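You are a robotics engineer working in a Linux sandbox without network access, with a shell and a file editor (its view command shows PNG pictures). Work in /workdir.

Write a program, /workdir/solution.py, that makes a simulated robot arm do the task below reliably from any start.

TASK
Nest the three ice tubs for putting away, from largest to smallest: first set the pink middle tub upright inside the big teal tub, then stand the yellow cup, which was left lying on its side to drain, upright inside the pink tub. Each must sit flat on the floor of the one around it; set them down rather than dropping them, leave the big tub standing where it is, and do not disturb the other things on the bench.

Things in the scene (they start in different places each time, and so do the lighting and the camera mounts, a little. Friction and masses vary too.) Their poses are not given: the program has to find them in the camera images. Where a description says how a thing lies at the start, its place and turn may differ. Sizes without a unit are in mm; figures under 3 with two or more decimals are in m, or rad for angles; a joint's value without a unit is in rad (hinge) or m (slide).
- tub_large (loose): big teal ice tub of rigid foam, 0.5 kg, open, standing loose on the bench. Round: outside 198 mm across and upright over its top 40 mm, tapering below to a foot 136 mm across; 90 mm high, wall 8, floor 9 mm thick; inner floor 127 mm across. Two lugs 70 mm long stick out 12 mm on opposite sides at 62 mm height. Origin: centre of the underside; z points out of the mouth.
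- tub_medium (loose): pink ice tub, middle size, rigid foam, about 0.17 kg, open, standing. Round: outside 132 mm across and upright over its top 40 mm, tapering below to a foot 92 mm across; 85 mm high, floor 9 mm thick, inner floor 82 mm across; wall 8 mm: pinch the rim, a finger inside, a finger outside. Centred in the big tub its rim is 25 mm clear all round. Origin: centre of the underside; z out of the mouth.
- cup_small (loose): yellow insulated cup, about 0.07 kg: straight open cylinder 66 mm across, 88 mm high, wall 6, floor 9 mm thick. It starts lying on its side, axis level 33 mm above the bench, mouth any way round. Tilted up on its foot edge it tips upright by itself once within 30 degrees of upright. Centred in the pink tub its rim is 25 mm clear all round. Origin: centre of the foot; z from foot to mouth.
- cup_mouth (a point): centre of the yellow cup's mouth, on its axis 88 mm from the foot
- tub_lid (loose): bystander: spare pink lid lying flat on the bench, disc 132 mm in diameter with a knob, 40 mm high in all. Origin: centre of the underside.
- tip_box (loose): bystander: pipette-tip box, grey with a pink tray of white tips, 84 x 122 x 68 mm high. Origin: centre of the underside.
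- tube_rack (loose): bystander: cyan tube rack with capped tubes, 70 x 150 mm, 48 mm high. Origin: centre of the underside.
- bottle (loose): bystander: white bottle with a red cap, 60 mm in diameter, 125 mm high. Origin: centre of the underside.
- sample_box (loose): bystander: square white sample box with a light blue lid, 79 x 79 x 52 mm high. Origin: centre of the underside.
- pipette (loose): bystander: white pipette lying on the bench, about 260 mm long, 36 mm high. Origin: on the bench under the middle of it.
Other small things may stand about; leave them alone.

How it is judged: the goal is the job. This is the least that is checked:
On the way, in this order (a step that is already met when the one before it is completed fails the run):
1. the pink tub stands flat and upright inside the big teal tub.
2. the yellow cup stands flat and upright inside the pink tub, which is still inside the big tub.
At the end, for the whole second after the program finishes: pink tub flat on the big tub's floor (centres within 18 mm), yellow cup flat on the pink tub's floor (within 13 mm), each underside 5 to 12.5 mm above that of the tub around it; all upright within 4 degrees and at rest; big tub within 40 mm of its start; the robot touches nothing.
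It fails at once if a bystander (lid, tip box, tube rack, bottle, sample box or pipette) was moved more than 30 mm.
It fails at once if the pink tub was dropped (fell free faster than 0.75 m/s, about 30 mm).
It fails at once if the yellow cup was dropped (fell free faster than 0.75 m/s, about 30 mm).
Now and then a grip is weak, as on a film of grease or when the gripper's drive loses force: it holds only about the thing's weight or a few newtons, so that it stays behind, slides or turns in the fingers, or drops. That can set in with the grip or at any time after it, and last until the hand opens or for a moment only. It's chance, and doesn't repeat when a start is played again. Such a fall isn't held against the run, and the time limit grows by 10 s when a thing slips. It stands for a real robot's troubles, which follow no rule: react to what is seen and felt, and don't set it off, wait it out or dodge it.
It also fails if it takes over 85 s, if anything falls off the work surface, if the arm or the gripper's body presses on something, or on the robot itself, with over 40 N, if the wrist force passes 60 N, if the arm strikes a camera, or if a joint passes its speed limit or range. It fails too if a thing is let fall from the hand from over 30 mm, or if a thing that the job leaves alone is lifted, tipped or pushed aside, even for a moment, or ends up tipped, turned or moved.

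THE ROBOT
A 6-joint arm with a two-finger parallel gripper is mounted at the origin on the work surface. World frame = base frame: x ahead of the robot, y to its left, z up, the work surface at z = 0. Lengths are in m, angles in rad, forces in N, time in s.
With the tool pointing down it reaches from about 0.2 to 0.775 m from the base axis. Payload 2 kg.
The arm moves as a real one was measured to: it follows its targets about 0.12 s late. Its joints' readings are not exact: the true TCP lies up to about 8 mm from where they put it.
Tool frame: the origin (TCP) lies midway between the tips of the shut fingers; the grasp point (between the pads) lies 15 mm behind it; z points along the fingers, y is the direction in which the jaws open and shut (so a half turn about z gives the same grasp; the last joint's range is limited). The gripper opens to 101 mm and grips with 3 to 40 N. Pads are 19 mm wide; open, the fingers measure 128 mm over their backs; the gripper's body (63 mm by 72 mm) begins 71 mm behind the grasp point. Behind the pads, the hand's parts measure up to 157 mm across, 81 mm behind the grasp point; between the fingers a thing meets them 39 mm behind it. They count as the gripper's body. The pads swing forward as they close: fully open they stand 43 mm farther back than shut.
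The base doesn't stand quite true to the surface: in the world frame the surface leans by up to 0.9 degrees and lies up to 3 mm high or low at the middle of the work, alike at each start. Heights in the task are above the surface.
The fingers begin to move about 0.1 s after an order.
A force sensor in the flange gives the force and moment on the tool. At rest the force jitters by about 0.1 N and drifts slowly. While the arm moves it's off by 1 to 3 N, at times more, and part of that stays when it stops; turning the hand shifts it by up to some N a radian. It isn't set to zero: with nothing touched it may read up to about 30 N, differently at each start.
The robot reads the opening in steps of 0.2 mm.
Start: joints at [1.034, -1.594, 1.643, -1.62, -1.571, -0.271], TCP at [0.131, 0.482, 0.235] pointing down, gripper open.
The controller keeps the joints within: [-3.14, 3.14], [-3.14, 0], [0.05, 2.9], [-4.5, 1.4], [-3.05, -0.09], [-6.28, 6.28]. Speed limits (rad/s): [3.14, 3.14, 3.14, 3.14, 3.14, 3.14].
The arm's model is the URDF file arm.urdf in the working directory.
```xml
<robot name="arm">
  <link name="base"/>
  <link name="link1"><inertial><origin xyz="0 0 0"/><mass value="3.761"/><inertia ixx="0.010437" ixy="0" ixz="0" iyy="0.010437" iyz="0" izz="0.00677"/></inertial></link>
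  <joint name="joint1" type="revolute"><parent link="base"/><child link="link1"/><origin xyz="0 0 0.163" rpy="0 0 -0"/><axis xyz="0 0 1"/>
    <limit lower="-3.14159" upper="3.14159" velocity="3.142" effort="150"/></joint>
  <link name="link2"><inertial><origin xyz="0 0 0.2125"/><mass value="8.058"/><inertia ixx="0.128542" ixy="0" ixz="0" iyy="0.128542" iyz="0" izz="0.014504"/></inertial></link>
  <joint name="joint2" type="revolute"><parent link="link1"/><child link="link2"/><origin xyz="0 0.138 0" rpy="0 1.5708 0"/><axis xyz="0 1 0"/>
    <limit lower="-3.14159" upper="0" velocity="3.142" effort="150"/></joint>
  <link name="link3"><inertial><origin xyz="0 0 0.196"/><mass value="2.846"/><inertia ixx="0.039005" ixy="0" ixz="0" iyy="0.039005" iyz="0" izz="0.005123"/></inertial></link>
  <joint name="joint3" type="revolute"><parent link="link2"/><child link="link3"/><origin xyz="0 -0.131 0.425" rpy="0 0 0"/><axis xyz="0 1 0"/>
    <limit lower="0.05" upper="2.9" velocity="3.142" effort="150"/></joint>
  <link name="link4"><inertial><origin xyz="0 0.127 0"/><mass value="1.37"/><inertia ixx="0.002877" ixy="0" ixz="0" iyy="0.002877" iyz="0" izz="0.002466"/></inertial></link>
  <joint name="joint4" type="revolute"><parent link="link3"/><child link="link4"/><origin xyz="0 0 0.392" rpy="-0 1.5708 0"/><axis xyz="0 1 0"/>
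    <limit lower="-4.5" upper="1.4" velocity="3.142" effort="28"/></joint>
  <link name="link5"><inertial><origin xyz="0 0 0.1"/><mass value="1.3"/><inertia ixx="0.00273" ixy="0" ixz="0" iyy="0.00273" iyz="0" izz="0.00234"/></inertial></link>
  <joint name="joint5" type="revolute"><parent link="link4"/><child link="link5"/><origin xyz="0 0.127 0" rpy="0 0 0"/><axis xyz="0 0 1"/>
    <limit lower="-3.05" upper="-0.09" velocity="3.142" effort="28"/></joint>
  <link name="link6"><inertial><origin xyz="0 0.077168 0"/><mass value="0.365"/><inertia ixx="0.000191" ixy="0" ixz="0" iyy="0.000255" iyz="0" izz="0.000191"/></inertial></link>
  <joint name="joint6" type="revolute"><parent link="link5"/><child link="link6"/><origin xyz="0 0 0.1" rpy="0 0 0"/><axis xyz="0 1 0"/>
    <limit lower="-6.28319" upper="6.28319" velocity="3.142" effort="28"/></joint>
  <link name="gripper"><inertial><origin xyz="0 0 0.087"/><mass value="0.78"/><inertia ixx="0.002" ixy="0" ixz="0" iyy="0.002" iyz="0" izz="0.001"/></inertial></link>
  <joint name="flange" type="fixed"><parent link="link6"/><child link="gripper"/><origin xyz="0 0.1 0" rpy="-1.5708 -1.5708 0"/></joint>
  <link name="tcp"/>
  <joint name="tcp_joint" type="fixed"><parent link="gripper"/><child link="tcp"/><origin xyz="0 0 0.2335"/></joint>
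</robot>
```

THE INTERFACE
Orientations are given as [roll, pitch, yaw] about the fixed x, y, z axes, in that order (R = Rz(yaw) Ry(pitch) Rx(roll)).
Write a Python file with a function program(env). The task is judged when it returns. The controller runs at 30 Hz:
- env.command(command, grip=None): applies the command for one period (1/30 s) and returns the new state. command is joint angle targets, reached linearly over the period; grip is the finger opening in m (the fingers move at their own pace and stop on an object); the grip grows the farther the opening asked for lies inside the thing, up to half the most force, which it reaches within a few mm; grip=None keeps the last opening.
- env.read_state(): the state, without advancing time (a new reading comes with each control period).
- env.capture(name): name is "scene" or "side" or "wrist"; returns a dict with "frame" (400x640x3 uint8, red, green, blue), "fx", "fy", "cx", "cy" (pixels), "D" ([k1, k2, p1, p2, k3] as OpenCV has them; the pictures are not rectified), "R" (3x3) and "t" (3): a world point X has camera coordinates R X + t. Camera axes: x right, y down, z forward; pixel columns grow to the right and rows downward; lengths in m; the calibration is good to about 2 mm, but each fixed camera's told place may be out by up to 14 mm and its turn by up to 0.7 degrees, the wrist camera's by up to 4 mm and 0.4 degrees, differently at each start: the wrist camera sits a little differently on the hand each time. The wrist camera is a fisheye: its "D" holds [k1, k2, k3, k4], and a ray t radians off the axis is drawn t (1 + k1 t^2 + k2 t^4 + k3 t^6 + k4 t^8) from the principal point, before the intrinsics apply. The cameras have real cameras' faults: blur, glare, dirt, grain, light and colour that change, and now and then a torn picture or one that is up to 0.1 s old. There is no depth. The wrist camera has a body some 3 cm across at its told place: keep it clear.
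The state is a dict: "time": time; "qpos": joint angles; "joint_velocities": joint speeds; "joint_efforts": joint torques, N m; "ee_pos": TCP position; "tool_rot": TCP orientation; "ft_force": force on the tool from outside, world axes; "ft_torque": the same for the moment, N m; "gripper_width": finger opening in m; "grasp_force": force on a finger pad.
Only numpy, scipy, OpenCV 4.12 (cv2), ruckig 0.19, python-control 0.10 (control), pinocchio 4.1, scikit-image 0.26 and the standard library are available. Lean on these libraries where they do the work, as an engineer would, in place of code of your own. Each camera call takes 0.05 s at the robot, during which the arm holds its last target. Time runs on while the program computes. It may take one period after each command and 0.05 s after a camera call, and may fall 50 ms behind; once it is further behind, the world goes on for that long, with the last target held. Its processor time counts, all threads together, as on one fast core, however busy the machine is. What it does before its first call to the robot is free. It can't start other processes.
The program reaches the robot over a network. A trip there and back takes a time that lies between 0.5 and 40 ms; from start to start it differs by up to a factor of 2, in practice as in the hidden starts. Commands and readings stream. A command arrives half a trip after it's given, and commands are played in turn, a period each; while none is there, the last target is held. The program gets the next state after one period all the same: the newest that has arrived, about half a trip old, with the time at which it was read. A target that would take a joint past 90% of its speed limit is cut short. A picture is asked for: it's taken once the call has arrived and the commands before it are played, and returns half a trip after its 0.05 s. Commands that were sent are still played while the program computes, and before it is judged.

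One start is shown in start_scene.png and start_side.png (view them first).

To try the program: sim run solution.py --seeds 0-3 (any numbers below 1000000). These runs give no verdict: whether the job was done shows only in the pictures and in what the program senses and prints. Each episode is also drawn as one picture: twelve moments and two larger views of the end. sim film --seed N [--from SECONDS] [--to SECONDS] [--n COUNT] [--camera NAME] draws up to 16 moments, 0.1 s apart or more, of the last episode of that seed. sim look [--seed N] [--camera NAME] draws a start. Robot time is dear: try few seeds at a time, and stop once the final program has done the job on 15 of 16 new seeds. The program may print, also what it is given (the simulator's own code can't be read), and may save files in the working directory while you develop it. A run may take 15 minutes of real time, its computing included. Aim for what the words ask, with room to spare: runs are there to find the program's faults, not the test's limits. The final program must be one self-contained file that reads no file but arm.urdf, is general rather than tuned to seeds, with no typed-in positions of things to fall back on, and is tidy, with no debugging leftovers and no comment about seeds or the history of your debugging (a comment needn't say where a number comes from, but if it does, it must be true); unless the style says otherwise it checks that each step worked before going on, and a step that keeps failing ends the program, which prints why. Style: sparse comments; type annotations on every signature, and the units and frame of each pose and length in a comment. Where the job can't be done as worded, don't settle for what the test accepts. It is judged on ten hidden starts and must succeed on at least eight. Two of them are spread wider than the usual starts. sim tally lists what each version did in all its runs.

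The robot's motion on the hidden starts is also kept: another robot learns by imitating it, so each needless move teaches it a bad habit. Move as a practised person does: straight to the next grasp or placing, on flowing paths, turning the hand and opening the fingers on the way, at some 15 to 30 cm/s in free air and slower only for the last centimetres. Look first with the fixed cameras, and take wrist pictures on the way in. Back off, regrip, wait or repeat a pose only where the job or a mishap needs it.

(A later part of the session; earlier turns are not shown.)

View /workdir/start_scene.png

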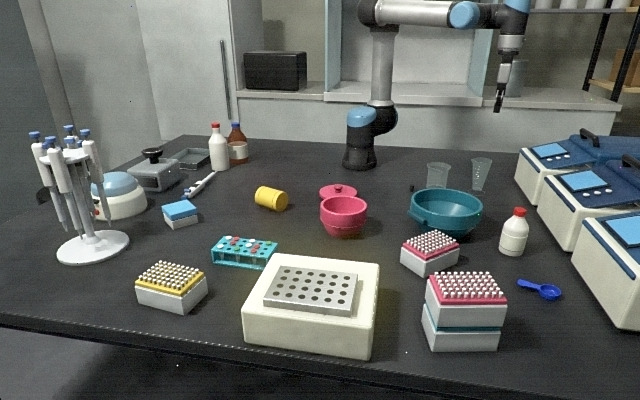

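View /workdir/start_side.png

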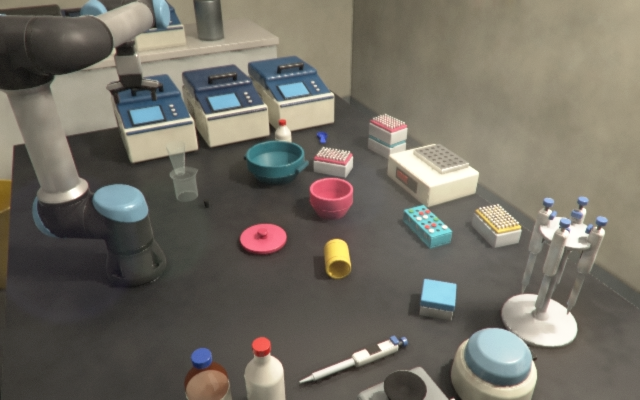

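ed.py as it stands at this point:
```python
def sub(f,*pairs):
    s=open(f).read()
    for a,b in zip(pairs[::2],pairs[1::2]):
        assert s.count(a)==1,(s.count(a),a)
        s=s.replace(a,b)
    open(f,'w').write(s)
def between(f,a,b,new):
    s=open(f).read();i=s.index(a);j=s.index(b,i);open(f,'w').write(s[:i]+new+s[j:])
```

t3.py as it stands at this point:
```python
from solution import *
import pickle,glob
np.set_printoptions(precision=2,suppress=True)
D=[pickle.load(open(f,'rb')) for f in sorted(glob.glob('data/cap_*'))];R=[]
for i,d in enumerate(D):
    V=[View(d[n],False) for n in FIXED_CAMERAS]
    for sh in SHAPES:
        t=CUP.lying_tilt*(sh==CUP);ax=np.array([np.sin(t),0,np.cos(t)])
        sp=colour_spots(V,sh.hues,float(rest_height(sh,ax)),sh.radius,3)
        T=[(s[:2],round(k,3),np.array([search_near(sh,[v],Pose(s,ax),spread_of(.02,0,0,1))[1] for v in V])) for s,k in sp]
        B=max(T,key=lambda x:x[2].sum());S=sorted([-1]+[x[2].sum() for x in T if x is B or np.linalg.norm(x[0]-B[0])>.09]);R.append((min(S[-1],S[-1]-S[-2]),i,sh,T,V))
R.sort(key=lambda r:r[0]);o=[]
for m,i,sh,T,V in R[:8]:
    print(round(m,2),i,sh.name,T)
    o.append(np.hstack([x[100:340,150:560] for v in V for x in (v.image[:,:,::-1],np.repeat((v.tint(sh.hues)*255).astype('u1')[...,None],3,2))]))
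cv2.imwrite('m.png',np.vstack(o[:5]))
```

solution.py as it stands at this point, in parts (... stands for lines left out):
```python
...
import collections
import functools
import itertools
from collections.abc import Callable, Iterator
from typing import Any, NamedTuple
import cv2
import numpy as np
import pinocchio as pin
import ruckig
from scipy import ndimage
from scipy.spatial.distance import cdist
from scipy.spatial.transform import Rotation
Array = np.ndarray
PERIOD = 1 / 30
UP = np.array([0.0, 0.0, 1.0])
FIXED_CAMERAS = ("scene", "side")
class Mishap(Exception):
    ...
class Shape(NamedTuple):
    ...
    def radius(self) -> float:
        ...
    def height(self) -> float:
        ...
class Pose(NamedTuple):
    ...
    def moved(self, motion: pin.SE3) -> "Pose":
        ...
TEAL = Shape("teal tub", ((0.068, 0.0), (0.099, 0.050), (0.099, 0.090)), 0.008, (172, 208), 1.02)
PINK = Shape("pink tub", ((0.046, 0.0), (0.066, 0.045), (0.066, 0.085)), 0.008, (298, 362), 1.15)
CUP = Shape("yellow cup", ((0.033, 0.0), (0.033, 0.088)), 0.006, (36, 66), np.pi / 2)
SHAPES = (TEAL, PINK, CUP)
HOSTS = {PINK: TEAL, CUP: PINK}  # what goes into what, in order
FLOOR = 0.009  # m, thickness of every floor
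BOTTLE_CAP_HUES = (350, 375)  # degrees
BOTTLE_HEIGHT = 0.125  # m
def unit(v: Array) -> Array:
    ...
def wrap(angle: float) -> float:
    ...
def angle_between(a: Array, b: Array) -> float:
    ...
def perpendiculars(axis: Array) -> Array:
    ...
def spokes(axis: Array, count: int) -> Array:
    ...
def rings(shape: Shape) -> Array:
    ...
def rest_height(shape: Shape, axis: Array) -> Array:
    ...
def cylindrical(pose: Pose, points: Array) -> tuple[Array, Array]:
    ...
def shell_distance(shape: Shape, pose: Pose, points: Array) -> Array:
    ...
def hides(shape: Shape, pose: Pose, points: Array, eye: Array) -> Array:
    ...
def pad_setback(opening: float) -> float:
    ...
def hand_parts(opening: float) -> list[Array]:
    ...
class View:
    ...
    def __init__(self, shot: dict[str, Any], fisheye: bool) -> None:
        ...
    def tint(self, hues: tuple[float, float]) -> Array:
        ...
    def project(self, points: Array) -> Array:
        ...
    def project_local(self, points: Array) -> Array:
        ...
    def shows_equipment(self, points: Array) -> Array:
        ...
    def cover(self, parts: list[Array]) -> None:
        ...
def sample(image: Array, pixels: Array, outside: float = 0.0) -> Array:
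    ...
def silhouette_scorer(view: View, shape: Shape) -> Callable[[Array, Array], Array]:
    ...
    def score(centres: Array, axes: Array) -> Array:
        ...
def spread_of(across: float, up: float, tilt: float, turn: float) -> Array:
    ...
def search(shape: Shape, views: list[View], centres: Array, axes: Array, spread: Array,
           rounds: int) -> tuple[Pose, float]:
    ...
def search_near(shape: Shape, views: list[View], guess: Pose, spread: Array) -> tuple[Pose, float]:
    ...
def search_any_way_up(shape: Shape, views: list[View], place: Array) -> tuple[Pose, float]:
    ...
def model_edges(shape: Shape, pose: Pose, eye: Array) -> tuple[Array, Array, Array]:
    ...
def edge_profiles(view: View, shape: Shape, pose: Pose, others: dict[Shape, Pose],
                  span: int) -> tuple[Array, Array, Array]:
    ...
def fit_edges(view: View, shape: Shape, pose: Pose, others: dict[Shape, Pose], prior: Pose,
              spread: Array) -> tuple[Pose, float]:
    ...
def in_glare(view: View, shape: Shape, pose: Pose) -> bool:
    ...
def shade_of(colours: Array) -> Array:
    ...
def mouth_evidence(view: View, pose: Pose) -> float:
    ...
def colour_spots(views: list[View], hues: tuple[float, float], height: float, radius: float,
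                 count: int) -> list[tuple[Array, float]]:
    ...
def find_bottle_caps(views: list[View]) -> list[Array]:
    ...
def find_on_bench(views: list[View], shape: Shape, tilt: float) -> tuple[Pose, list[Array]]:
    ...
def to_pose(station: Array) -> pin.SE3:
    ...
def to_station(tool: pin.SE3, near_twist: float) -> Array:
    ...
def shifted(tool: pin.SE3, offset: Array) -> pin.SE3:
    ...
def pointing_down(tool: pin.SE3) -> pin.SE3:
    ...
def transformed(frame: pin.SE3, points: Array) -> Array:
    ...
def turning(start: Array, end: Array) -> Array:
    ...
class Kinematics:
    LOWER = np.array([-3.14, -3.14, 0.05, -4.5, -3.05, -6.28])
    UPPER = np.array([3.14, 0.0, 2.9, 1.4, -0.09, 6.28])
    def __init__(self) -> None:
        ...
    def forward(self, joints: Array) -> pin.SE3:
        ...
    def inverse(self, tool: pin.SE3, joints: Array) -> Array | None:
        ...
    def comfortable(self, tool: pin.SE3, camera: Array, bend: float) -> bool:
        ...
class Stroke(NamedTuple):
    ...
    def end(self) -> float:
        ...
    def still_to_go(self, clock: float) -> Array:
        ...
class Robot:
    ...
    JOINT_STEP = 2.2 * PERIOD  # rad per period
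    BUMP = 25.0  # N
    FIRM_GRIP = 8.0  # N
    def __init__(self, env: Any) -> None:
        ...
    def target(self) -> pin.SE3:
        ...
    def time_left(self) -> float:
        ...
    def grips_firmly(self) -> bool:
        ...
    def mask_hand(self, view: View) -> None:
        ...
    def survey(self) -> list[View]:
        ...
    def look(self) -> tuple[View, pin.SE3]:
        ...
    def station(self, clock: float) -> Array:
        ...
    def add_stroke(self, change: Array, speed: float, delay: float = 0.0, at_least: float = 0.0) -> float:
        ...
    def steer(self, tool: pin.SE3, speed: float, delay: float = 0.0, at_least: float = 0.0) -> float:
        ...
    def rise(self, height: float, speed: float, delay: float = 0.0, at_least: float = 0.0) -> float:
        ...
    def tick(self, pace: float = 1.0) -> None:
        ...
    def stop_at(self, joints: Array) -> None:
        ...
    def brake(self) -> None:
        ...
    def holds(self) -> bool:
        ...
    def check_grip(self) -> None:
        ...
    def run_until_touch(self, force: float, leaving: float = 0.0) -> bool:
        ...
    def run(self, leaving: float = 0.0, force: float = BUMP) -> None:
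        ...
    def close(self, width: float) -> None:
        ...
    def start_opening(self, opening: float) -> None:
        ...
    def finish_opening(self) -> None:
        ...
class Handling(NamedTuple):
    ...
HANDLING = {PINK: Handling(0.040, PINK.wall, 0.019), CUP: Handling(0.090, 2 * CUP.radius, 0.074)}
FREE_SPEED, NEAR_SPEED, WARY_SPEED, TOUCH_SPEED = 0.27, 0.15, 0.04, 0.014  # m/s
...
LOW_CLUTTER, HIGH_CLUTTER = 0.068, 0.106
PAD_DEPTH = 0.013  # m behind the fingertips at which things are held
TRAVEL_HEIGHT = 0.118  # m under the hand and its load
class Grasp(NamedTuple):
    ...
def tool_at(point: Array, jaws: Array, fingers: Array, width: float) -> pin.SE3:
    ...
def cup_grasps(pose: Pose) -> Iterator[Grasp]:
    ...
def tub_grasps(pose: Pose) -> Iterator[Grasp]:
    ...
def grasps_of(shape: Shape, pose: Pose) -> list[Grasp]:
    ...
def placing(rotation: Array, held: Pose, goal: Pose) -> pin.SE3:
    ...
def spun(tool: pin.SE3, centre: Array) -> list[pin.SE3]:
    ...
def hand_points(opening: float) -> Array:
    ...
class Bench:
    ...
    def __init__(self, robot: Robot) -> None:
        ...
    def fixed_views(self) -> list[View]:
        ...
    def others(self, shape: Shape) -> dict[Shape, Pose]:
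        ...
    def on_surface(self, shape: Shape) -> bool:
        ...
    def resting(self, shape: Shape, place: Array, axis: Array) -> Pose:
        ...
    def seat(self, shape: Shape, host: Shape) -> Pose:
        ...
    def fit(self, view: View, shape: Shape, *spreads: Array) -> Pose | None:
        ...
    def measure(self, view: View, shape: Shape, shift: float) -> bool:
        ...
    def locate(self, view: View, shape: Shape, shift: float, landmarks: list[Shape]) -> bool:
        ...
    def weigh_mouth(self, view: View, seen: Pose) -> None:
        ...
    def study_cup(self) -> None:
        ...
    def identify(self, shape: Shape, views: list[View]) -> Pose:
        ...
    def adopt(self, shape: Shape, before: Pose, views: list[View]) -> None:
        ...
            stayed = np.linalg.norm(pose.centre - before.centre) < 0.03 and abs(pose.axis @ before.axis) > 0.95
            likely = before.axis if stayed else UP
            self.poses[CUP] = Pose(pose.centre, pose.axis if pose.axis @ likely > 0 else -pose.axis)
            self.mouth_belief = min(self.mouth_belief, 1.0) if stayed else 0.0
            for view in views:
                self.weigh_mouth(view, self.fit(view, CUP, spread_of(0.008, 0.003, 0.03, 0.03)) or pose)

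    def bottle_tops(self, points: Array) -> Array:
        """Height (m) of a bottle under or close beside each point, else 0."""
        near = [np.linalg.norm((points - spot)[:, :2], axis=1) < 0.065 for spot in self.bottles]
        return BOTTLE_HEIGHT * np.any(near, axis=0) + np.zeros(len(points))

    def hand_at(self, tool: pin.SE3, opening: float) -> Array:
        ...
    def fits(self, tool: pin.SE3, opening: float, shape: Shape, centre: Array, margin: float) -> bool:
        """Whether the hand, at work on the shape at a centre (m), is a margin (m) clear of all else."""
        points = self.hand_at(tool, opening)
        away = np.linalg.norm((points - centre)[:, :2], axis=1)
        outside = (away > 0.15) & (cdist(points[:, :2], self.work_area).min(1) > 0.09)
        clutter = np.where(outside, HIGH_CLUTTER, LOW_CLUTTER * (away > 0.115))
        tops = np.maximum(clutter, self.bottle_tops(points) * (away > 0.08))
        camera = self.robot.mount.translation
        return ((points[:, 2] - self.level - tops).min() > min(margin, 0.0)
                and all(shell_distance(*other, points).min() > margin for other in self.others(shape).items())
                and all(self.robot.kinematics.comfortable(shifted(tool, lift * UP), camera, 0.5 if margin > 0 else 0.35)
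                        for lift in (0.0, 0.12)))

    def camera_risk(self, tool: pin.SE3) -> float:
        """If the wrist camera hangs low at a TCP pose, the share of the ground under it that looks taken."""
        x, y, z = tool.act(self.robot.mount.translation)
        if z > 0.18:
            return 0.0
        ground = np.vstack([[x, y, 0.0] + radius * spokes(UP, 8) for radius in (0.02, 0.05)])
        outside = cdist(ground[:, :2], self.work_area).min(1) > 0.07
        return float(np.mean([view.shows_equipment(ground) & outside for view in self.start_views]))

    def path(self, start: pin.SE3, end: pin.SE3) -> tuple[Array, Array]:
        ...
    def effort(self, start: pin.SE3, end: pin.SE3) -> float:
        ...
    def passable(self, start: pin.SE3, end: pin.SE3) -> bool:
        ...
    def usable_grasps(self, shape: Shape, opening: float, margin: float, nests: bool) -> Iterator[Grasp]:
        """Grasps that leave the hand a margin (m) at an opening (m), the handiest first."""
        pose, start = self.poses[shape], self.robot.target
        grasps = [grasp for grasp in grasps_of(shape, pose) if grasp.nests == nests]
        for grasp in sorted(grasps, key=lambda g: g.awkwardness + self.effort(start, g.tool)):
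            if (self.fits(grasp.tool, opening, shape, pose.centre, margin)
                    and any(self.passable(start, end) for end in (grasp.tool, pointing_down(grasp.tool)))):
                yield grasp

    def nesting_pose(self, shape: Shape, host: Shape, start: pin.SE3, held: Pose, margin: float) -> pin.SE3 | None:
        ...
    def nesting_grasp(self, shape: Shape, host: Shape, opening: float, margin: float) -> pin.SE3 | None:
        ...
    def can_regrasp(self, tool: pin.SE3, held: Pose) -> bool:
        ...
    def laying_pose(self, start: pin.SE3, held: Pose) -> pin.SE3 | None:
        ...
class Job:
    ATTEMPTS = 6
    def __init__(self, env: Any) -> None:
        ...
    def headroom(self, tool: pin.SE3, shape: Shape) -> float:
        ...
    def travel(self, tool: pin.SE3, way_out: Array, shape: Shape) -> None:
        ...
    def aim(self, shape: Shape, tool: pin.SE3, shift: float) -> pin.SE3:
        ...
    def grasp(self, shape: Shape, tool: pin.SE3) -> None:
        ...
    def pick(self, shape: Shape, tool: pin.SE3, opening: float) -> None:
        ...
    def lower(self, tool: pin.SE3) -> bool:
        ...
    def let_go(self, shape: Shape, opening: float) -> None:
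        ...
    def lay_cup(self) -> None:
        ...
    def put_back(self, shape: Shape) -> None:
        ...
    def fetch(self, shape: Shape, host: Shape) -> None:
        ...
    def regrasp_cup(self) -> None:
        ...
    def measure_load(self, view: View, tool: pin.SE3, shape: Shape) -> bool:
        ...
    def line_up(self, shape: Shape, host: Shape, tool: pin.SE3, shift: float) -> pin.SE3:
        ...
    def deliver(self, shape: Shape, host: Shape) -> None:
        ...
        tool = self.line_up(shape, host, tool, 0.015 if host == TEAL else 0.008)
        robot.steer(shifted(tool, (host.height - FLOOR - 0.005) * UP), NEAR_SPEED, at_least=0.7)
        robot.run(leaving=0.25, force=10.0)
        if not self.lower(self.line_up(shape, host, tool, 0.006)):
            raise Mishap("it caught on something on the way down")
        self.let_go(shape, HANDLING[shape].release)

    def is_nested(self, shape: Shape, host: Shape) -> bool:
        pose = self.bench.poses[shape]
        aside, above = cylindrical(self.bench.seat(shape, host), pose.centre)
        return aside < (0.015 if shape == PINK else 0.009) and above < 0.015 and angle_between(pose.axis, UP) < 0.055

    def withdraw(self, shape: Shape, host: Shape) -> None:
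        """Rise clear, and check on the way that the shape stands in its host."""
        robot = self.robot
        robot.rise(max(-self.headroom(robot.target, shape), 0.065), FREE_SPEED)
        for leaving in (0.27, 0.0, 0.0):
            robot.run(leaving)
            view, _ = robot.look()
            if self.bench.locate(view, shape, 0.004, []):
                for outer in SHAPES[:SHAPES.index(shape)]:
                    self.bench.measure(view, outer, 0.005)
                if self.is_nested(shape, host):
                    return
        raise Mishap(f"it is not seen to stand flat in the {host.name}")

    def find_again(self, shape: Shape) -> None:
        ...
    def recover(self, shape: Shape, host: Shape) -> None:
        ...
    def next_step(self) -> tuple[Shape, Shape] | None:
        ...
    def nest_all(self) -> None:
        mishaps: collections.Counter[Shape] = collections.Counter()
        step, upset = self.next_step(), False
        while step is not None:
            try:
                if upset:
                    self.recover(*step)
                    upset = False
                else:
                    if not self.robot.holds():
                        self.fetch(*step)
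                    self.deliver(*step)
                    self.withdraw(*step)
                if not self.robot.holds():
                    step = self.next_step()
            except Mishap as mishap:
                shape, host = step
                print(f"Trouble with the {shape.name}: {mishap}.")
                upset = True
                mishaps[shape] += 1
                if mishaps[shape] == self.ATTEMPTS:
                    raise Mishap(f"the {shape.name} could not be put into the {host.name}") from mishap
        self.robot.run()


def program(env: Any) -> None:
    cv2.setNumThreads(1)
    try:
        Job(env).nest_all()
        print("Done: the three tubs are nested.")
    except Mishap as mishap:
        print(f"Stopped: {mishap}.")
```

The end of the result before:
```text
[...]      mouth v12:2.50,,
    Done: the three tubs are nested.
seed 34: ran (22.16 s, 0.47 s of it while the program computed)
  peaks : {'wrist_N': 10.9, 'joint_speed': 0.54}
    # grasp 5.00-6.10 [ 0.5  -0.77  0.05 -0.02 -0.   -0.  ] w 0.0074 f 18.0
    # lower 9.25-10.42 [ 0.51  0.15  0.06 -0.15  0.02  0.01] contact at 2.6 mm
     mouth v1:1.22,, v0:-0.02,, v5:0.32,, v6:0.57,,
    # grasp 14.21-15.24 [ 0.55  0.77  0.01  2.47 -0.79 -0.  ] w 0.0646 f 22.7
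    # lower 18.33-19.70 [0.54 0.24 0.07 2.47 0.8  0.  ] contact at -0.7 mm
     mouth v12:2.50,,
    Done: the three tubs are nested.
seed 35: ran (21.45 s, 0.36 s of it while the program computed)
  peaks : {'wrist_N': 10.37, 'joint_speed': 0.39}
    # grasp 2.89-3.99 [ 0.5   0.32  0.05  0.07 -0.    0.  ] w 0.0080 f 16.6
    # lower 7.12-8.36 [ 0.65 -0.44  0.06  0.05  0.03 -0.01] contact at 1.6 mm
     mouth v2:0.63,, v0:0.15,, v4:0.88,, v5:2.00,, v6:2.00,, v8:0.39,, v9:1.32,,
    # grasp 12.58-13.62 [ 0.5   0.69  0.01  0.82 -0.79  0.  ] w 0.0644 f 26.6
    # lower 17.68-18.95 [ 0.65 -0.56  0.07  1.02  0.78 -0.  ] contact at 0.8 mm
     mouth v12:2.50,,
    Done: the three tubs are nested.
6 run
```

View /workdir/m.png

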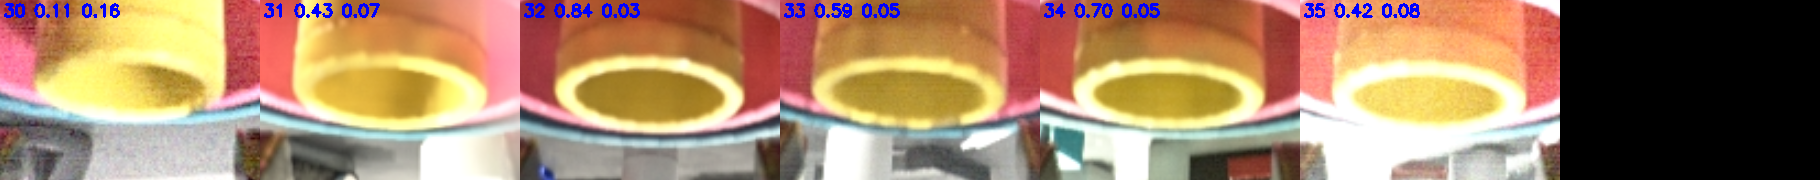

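```bash
cd /workdir; python - <<'E' 2>&1
from ed import *
sub('src/p2.py','''        grasps = [grasp for grasp in grasps_of(shape, pose) if grasp.nests == nests]
''','''        grasps = [Grasp(tool, awkwardness + 4.0 * self.outside_by(tool.translation[None])[0], nests)
                  for tool, awkwardness, suits in grasps_of(shape, pose) if suits == nests]
''',"cdist(points[:, :2], self.work_area).min(1) > 0.09","self.outside_by(points) > 0.09",
"cdist(ground[:, :2], self.work_area).min(1) > 0.07","self.outside_by(ground) > 0.07",
"    def bottle_tops(",'''    def outside_by(self, points: Array) -> Array:
        """How far (m) each point lies, seen from above, from the lines between the places where the tubs lay."""
        return cdist(points[:, :2], self.work_area).min(1)

    def bottle_tops(''')
E
cat src/p1.py src/p2.py > solution.py; export OMP_NUM_THREADS=1; python - <<'E' 2>&1
from solution import *
import pickle,glob
R=[]
for f in sorted(glob.glob('data/cap_*')):
    d=pickle.load(open(f,'rb'));V=[View(d[n],False) for n in FIXED_CAMERAS];c=find_on_bench(V,CUP,np.pi/2)[0].centre;p=find_on_bench(V,PINK,0)[0].centre
    t=[s for s,k in colour_spots(V,PINK.hues,.052,.05,6) if s[0]>.62 and .05<s[1]<.36 and np.linalg.norm(s-p)>.1]
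    R.append([np.linalg.norm((t[0]-c)[:2]) if t else 9]+[cdist([x[:2]],[[.218,.298],[.229,.442]]).min() for x in(c,p)])
print(np.sort(R,0)[:5].round(3))
E
python mock.py 600 2>&1 | tail -14
```

```text
[[0.159 0.15  0.138]
 [0.178 0.158 0.144]
 [0.187 0.158 0.158]
 [0.187 0.176 0.168]
 [0.198 0.187 0.189]]
hand 0.005 [0.002 0.004 0.005 0.005 0.005]
load 0.025 [0.023 0.023 0.025 0.026 0.027]
cam 0.17 [0.08  0.081 0.188 0.25  0.261]
dq 1.497 [0.688 0.961 1.524 1.842 2.191]
lay 0.183 [0. 0. 0. 1. 1.]
cpu 0.042 [0.016 0.029 0.042 0.054 0.063]
q3 1.137 [0.486 0.657 1.156 1.573 1.643]
rb 0.304 [0.179 0.211 0.303 0.382 0.382]
turn 3.206 [0.279 1.014 3.282 5.311 6.805]
v 0.296 [0.275 0.28  0.296 0.31  0.322]
t 18.783 [14.792 15.958 18.392 22.625 27.558]
sd 299.5 [  0.    29.95 299.5  569.05 599.  ]
```

```bash
cd /workdir; python - <<'E' 2>&1
from ed import *
f='src/p2.py'
between(f,"    def is_nested","    def withdraw",'''    def misfit(self, shape: Shape, host: Shape) -> tuple[float, float, float]:
        """How far the shape is aside of (m) and above (m) its seat in the host, and its tilt (rad)."""
        pose = self.bench.poses[shape]
        aside, above = cylindrical(self.bench.seat(shape, host), pose.centre)
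        return float(aside), float(above), angle_between(pose.axis, UP)

    def is_nested(self, shape: Shape, host: Shape) -> bool:
        aside, above, tilt = self.misfit(shape, host)
        return aside < (0.015 if shape == PINK else 0.009) and above < 0.015 and tilt < 0.055

''')
sub(f,'''from mishap
        self.robot.run()
''','''from mishap
        self.robot.run()
        for shape, host in HOSTS.items():
            aside, _, tilt = self.misfit(shape, host)
            print(f"The {shape.name} stands in the {host.name}, {aside * 1000:.1f} mm off centre, "
                  f"tilted {np.degrees(tilt):.1f} degrees.")
''','''        print("Done: the three tubs are nested.")
''','')
E
cat src/p1.py src/p2.py > solution.py; python - <<'E'
import ast,re
s=open('/workdir/solution.py').read();t=ast.parse(s)
for n in ast.walk(t):
    if isinstance(n,ast.FunctionDef):
        if n.returns is None or any(a.annotation is None and a.arg!='self' for a in n.args.args):print('unannotated',n.name)
        if len(re.findall(r'\b'+n.name+r'\b',s))<2:print('unused',n.name)
print([l for l in s.splitlines() if len(l)>120 or re.search('seed|debug',l)])
E
sim run solution.py --seeds 1000-1007 > f1.log 2>&1; grep -v 'printed\|drawn' f1.log | sed 's/(forces.*limit)//'
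cat > fin.py <<'E'
import cv2,numpy as np,re,sys
o=[]
for sd,p in re.findall(r'seed (\d+) drawn, picture: (\S+)',open(sys.argv[1]).read()):
    im=cv2.imread(p)[675:];im=cv2.resize(im,None,fx=.8,fy=.8,interpolation=cv2.INTER_AREA);cv2.putText(im,sd,(5,40),0,.7,(0,255,255),2);o.append(im)
cv2.imwrite('m.png',np.vstack([np.hstack(o[i:i+2]) for i in range(0,len(o)-1,2)]));print(len(o))
E
python fin.py f1.log
```

View /workdir/m.png

```text
unused program
[]
seed 1000: ran (20.14 s, 0.3 s of it while the program computed)
  peaks : {'wrist_N': 6.69, 'joint_speed': 0.55}
    The pink tub stands in the teal tub, 3.4 mm off centre, tilted 0.2 degrees.
    The yellow cup stands in the pink tub, 1.0 mm off centre, tilted 1.7 degrees.
seed 1001: ran (21.1 s, 0.28 s of it while the program computed)
  peaks : {'wrist_N': 12.78, 'joint_speed': 0.55}
    The pink tub stands in the teal tub, 3.0 mm off centre, tilted 0.5 degrees.
    The yellow cup stands in the pink tub, 0.5 mm off centre, tilted 0.3 degrees.
seed 1002: ran (21.98 s, 0.28 s of it while the program computed)
  peaks : {'wrist_N': 7.59, 'joint_speed': 0.34}
    The pink tub stands in the teal tub, 3.8 mm off centre, tilted 0.5 degrees.
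    The yellow cup stands in the pink tub, 1.9 mm off centre, tilted 1.7 degrees.
seed 1003: ran (19.05 s, 0.33 s of it while the program computed)
  peaks : {'wrist_N': 9.21, 'joint_speed': 0.49}
    The pink tub stands in the teal tub, 3.0 mm off centre, tilted 0.1 degrees.
    The yellow cup stands in the pink tub, 1.1 mm off centre, tilted 0.2 degrees.
seed 1004: ran (22.27 s, 0.4 s of it while the program computed)
  peaks : {'wrist_N': 7.24, 'joint_speed': 0.43}
    The pink tub stands in the teal tub, 3.9 mm off centre, tilted 0.2 degrees.
    The yellow cup stands in the pink tub, 1.4 mm off centre, tilted 2.0 degrees.
seed 1005: ran (19.54 s, 0.25 s of it while the program computed)
  peaks : {'wrist_N': 5.67, 'joint_speed': 0.54}
    The pink tub stands in the teal tub, 1.5 mm off centre, tilted 0.8 degrees.
    The yellow cup stands in the pink tub, 1.8 mm off centre, tilted 0.7 degrees.
seed 1006: ran (23.49 s, 0.23 s of it while the program computed)
  peaks : {'wrist_N': 11.59, 'joint_speed': 0.48}
    The pink tub stands in the teal tub, 3.5 mm off centre, tilted 0.2 degrees.
    The yellow cup stands in the pink tub, 0.5 mm off centre, tilted 0.9 degrees.
seed 1007: ran (20.15 s, 0.26 s of it while the program computed)
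  peaks : {'wrist_N': 16.62, 'joint_speed': 0.44}
    The pink tub stands in the teal tub, 3.7 mm off centre, tilted 0.7 degrees.
    The yellow cup stands in the pink tub, 1.6 mm off centre, tilted 0.4 degrees.
8 run
8
```

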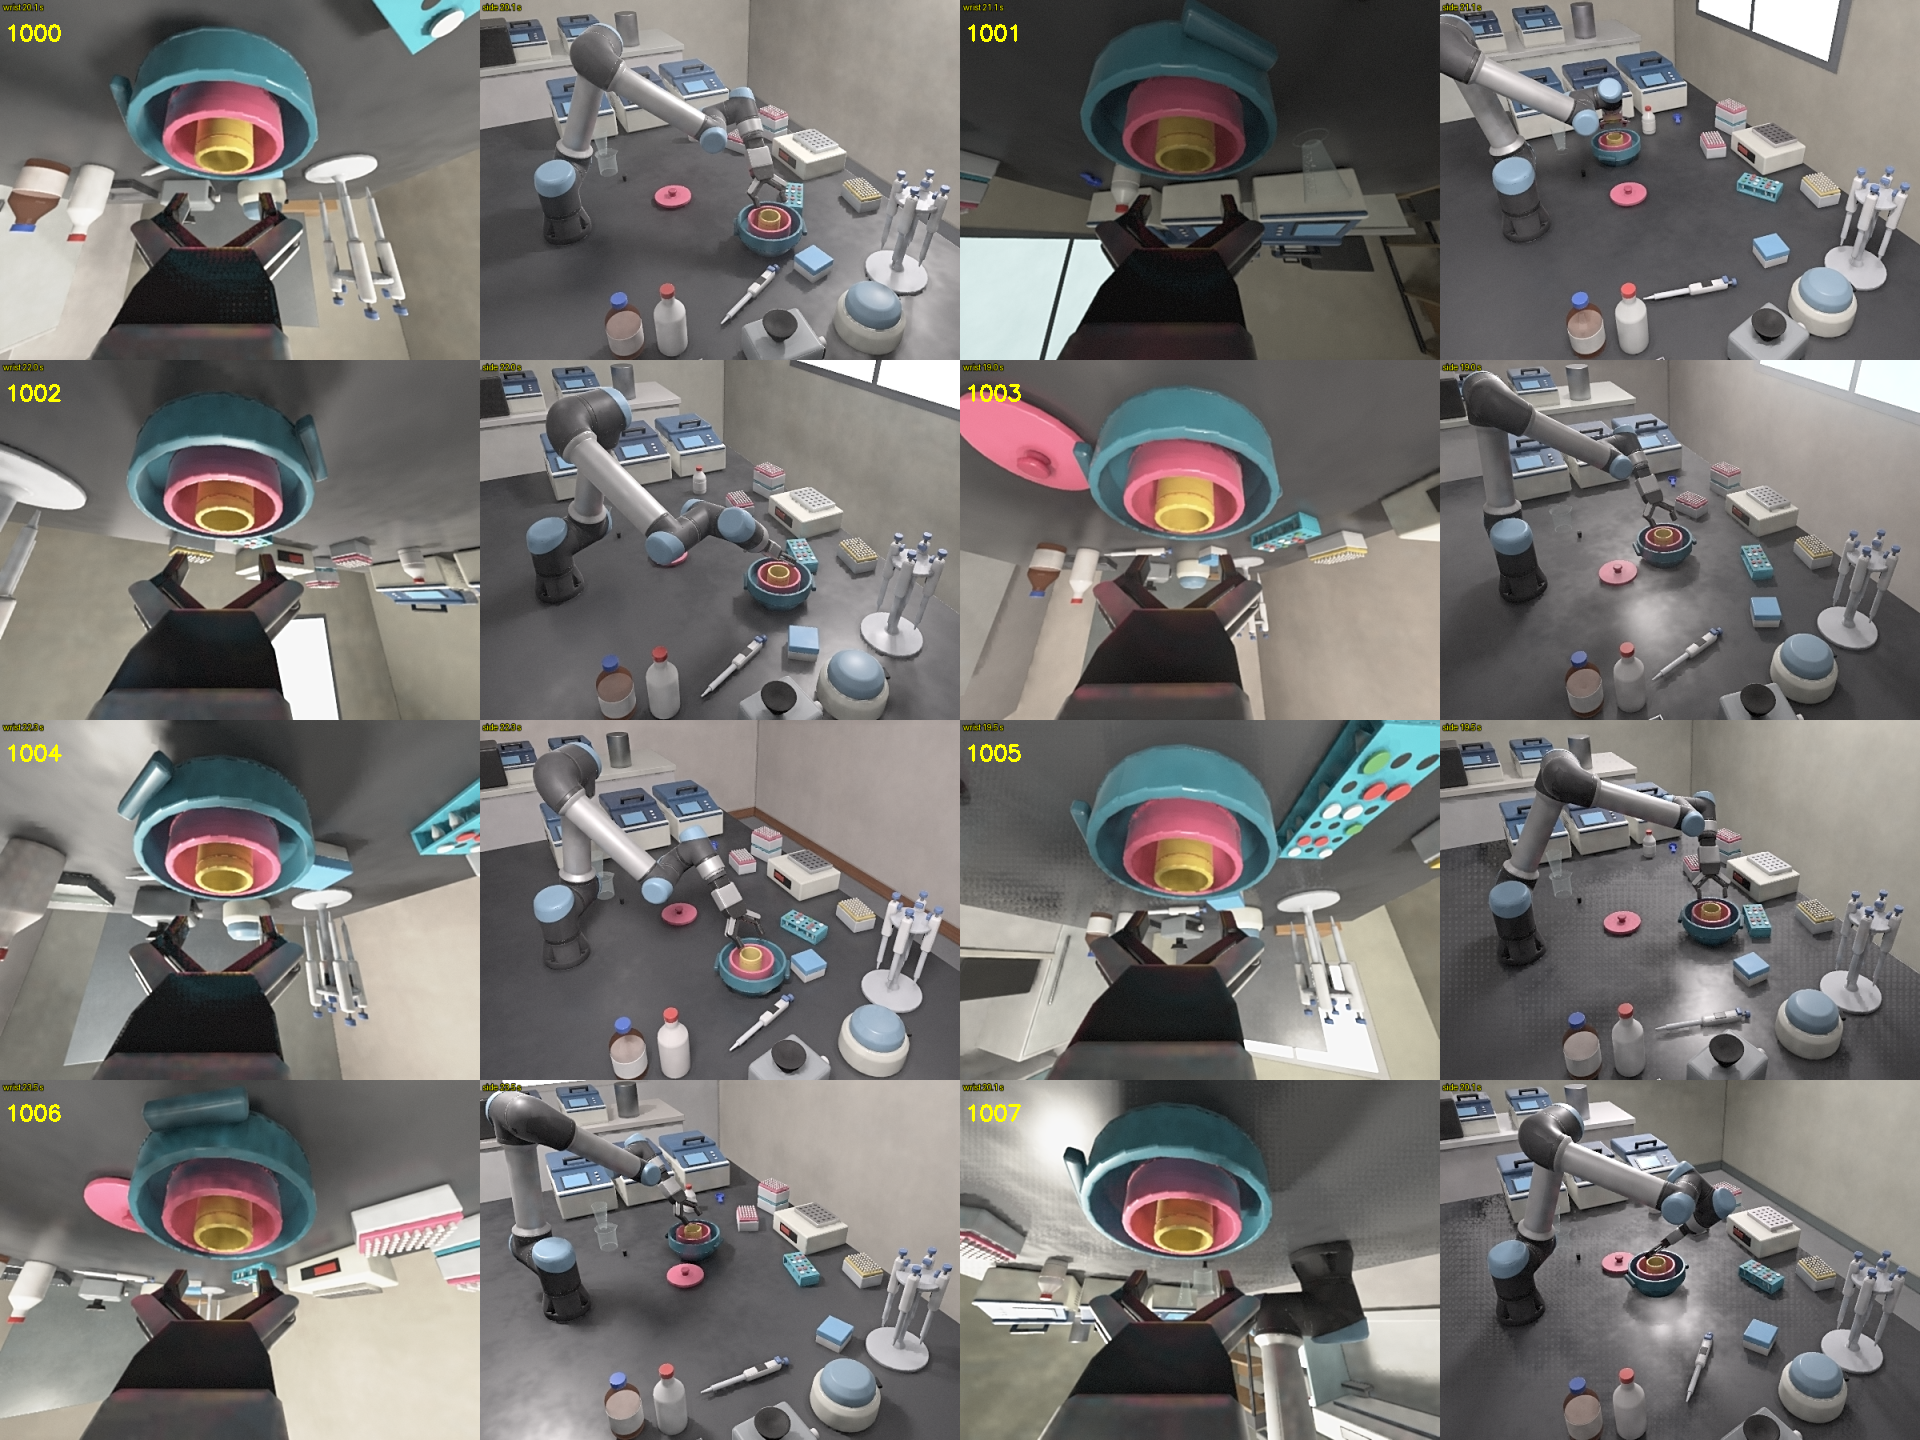

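```bash
cd /workdir; sim run solution.py --seeds 1008-1015 > f2.log 2>&1; grep -v 'printed\|drawn' f2.log | sed 's/(forces.*limit)//'; python fin.py f2.log; python - <<'E'
import cv2,numpy as np,re
o=[]
for sd,p in re.findall(r'seed (\d+) drawn, picture: (\S+)',open('f1.log').read()+open('f2.log').read()):
    im=cv2.imread(p);a,b=im[:225,:300],im[450:675,900:];d=cv2.absdiff(a,b)
    x=cv2.resize(np.hstack([a[55:185,40:290],cv2.multiply(d,(3,3,3,0))[55:185,40:290]]),None,fx=1.3,fy=1.3);cv2.putText(x,sd,(5,18),0,.6,(0,255,255),2);o.append(x)
while len(o)%3:o.append(o[0]*0)
cv2.imwrite('m2.png',np.vstack([np.hstack(o[i:i+3]) for i in range(0,len(o),3)]))
E
sim tally | tail -8
```

View /workdir/m.png

View /workdir/m2.png

```text
seed 1008: ran (20.72 s, 0.31 s of it while the program computed)
  peaks : {'wrist_N': 9.0, 'joint_speed': 0.36}
    Trouble with the yellow cup: the grip gave way.
    The pink tub stands in the teal tub, 3.7 mm off centre, tilted 0.6 degrees.
    The yellow cup stands in the pink tub, 1.5 mm off centre, tilted 0.7 degrees.
seed 1009: ran (21.68 s, 0.36 s of it while the program computed)
  peaks : {'wrist_N': 8.9, 'joint_speed': 0.36}
    The pink tub stands in the teal tub, 3.0 mm off centre, tilted 0.4 degrees.
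    The yellow cup stands in the pink tub, 0.4 mm off centre, tilted 0.3 degrees.
seed 1010: ran (20.22 s, 0.35 s of it while the program computed)
  peaks : {'wrist_N': 8.71, 'joint_speed': 0.39}
    The pink tub stands in the teal tub, 2.2 mm off centre, tilted 0.7 degrees.
    The yellow cup stands in the pink tub, 1.4 mm off centre, tilted 2.0 degrees.
seed 1011: ran (24.94 s, 0.27 s of it while the program computed)
  peaks : {'wrist_N': 10.98, 'joint_speed': 0.47}
    The pink tub stands in the teal tub, 1.9 mm off centre, tilted 0.5 degrees.
    The yellow cup stands in the pink tub, 1.1 mm off centre, tilted 1.9 degrees.
seed 1012: ran (19.19 s, 0.27 s of it while the program computed)
  peaks : {'wrist_N': 9.33, 'joint_speed': 0.35}
    The pink tub stands in the teal tub, 2.7 mm off centre, tilted 0.5 degrees.
    The yellow cup stands in the pink tub, 3.0 mm off centre, tilted 0.1 degrees.
seed 1013: ran (21.31 s, 0.32 s of it while the program computed)
  peaks : {'wrist_N': 7.84, 'joint_speed': 0.55}
    The pink tub stands in the teal tub, 3.9 mm off centre, tilted 0.6 degrees.
    The yellow cup stands in the pink tub, 1.8 mm off centre, tilted 0.1 degrees.
seed 1014: ran (18.74 s, 0.3 s of it while the program computed)
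  peaks : {'wrist_N': 6.12, 'joint_speed': 0.54}
    The pink tub stands in the teal tub, 4.6 mm off centre, tilted 0.2 degrees.
    The yellow cup stands in the pink tub, 1.2 mm off centre, tilted 0.8 degrees.
seed 1015: ran (20.86 s, 0.4 s of it while the program computed)
  peaks : {'wrist_N': 11.49, 'joint_speed': 0.31}
    The pink tub stands in the teal tub, 3.4 mm off centre, tilted 0.9 degrees.
    The yellow cup stands in the pink tub, 2.3 mm off centre, tilted 0.1 degrees.
8 run
8
version 22, dev_run.py: 1 runs, on seeds 17; peak wrist force 14 N, highest fall 24 mm, largest shift of a thing to be left alone 1 mm
version 23, dev_run.py: 1 runs, on seeds 18; peak wrist force 11 N, highest fall 102 mm, largest shift of a thing to be left alone 0 mm
version 24, dev_run.py: 3 runs, on seeds 21-23; peak wrist force 12 N, highest fall 0 mm, largest shift of a thing to be left alone 0 mm
version 25, dev_run.py: 2 runs, on seeds 0,28; peak wrist force 14 N, highest fall 0 mm, largest shift of a thing to be left alone 0 mm
version 26, dev_run.py: 1 runs, on seeds 22; peak wrist force 10 N, highest fall 0 mm, largest shift of a thing to be left alone 0 mm
version 27, dev_run.py: 1 runs, on seeds 9; peak wrist force 10 N, highest fall 54 mm, largest shift of a thing to be left alone 0 mm
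version 28, dev_run.py: 6 runs, on seeds 30-35; peak wrist force 11 N, highest fall 0 mm, largest shift of a thing to be left alone 0 mm
version 29, solution.py as it stands: 16 runs, on seeds 1000-1015; peak wrist force 17 N, highest fall 0 mm, largest shift of a thing to be left alone 0 mm
```

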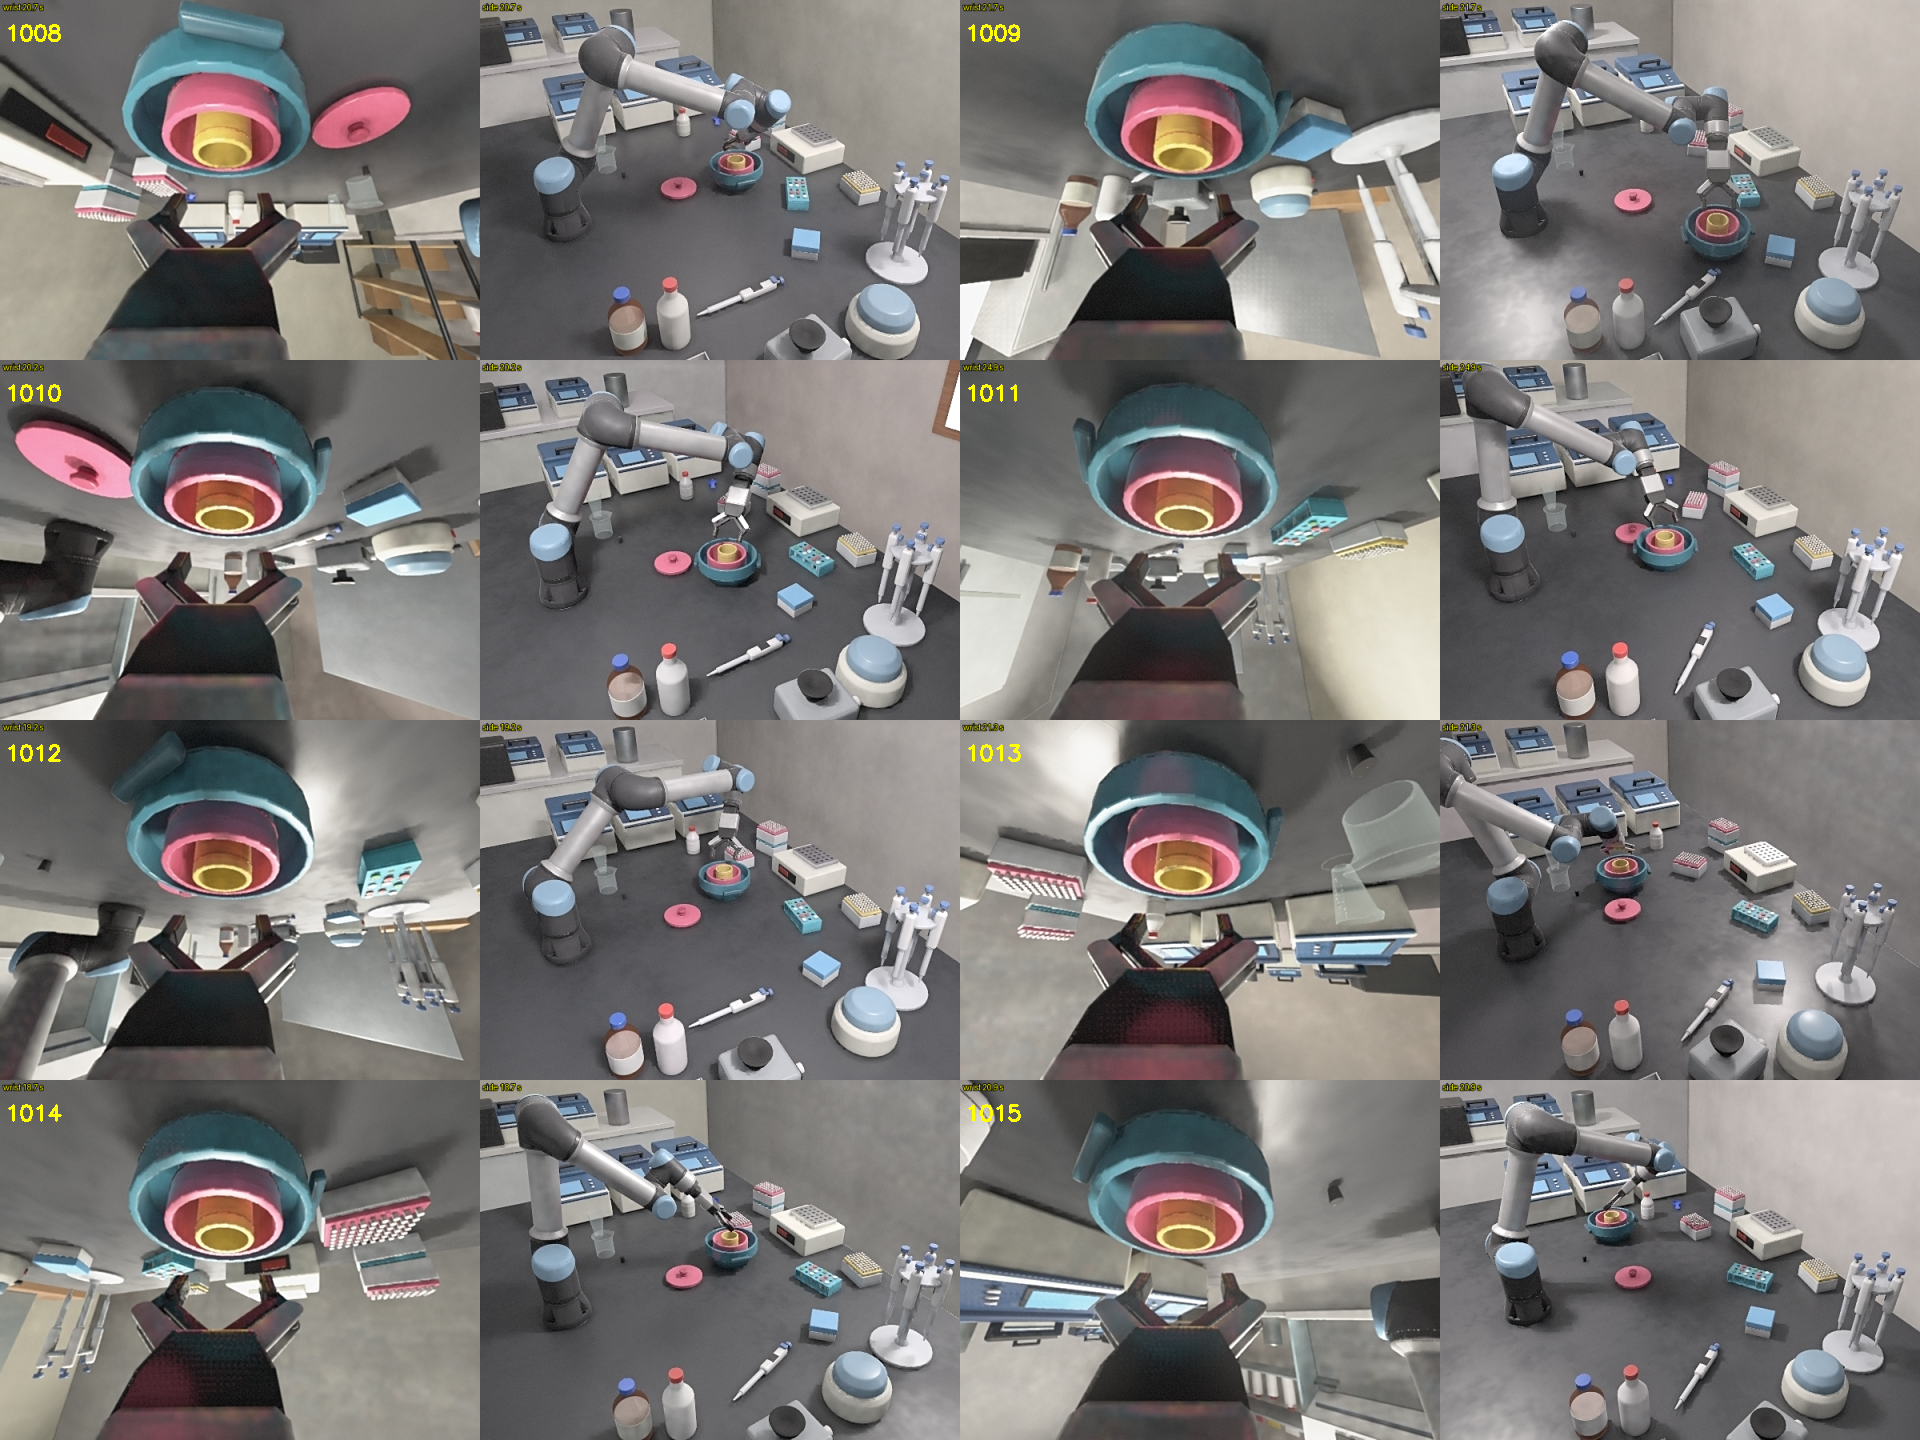

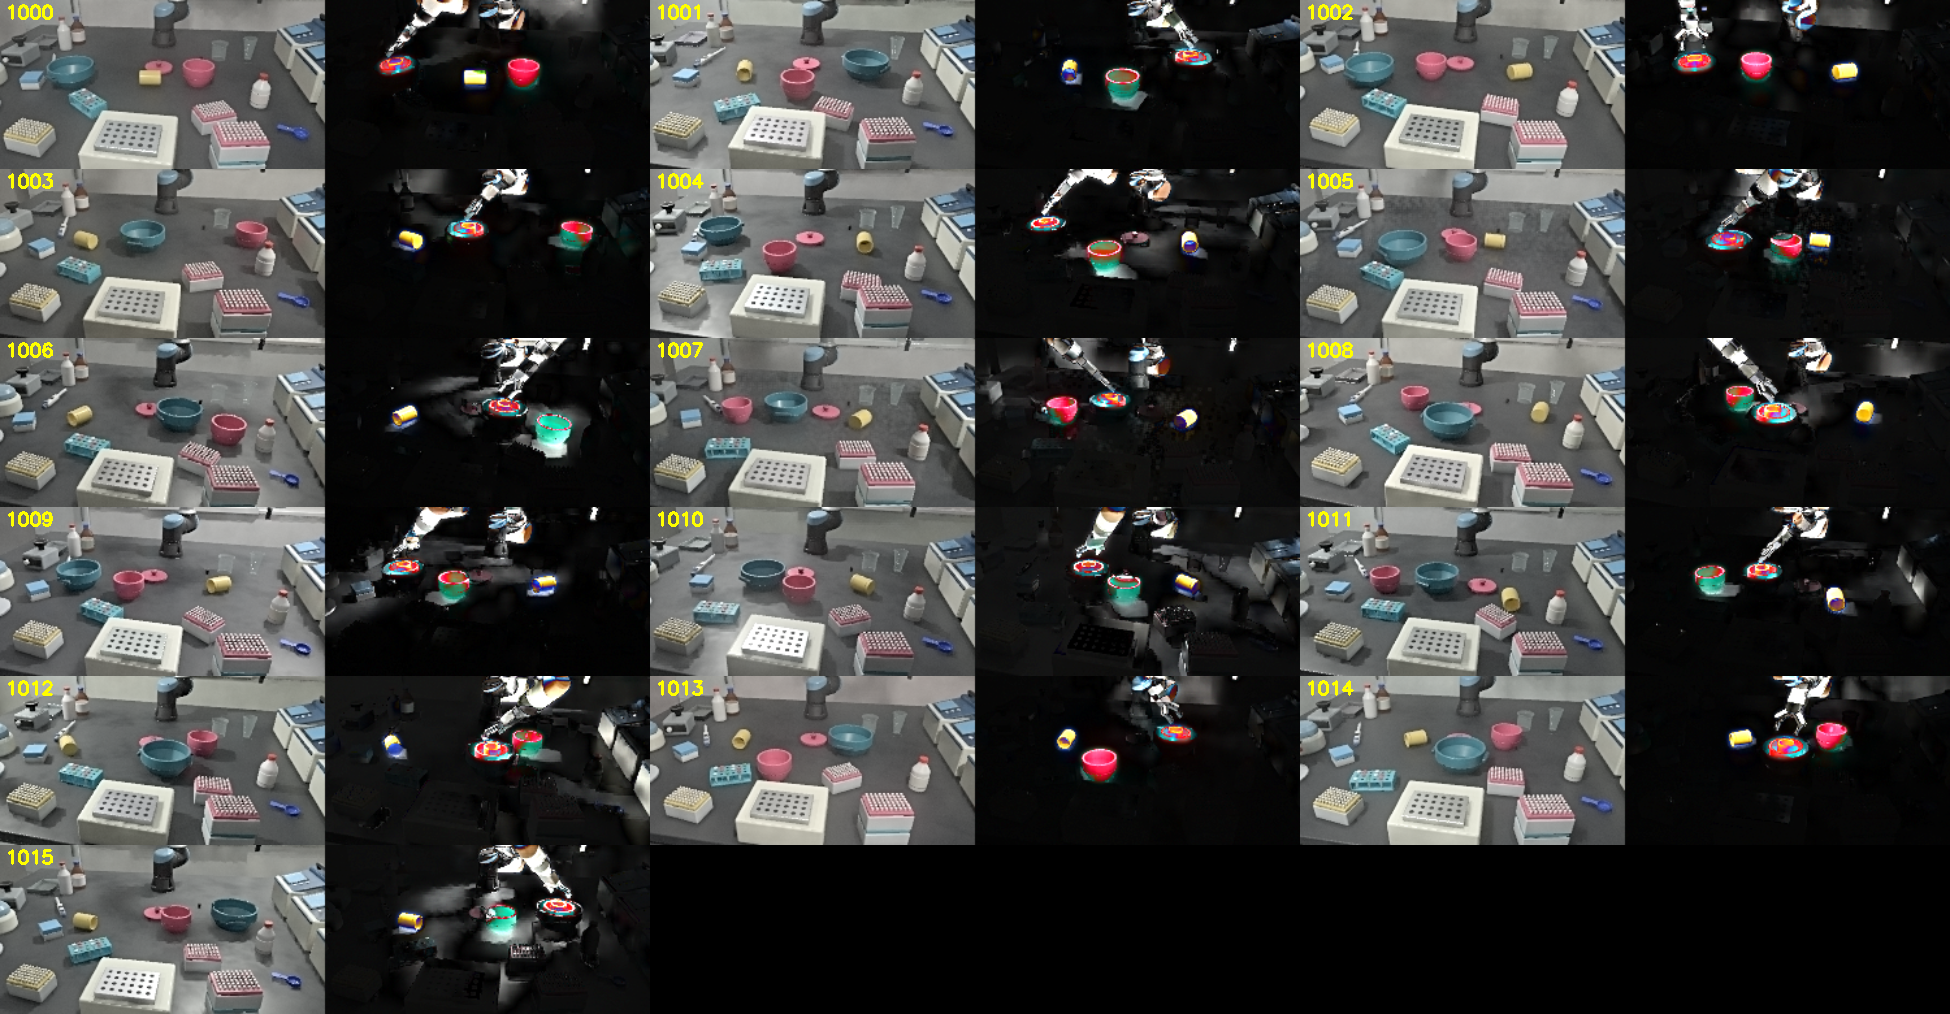

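```bash
cd /workdir && sim tally; cat src/p1.py src/p2.py | cmp - solution.py && echo same; wc -l solution.py; grep -nE "open\(|imwrite|np\.save|seed" solution.py
```

```text
versions 1-17: 93 runs
version 18, dev_run.py: 1 runs, on seeds 7; peak wrist force 15 N, highest fall 14 mm, largest shift of a thing to be left alone 0 mm
version 19, dev_run.py: 1 runs, on seeds 11; peak wrist force 15 N, highest fall 44 mm, largest shift of a thing to be left alone 1 mm
version 20, dev_run.py: 1 runs, on seeds 13; peak wrist force 9 N, highest fall 32 mm, largest shift of a thing to be left alone 0 mm
version 21, dev_run.py: 1 runs, on seeds 16; peak wrist force 9 N, highest fall 33 mm, largest shift of a thing to be left alone 6 mm
version 22, dev_run.py: 1 runs, on seeds 17; peak wrist force 14 N, highest fall 24 mm, largest shift of a thing to be left alone 1 mm
version 23, dev_run.py: 1 runs, on seeds 18; peak wrist force 11 N, highest fall 102 mm, largest shift of a thing to be left alone 0 mm
version 24, dev_run.py: 3 runs, on seeds 21-23; peak wrist force 12 N, highest fall 0 mm, largest shift of a thing to be left alone 0 mm
version 25, dev_run.py: 2 runs, on seeds 0,28; peak wrist force 14 N, highest fall 0 mm, largest shift of a thing to be left alone 0 mm
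version 26, dev_run.py: 1 runs, on seeds 22; peak wrist force 10 N, highest fall 0 mm, largest shift of a thing to be left alone 0 mm
version 27, dev_run.py: 1 runs, on seeds 9; peak wrist force 10 N, highest fall 54 mm, largest shift of a thing to be left alone 0 mm
version 28, dev_run.py: 6 runs, on seeds 30-35; peak wrist force 11 N, highest fall 0 mm, largest shift of a thing to be left alone 0 mm
version 29, solution.py as it stands: 16 runs, on seeds 1000-1015; peak wrist force 17 N, highest fall 0 mm, largest shift of a thing to be left alone 0 mm
same
1342 solution.py
```

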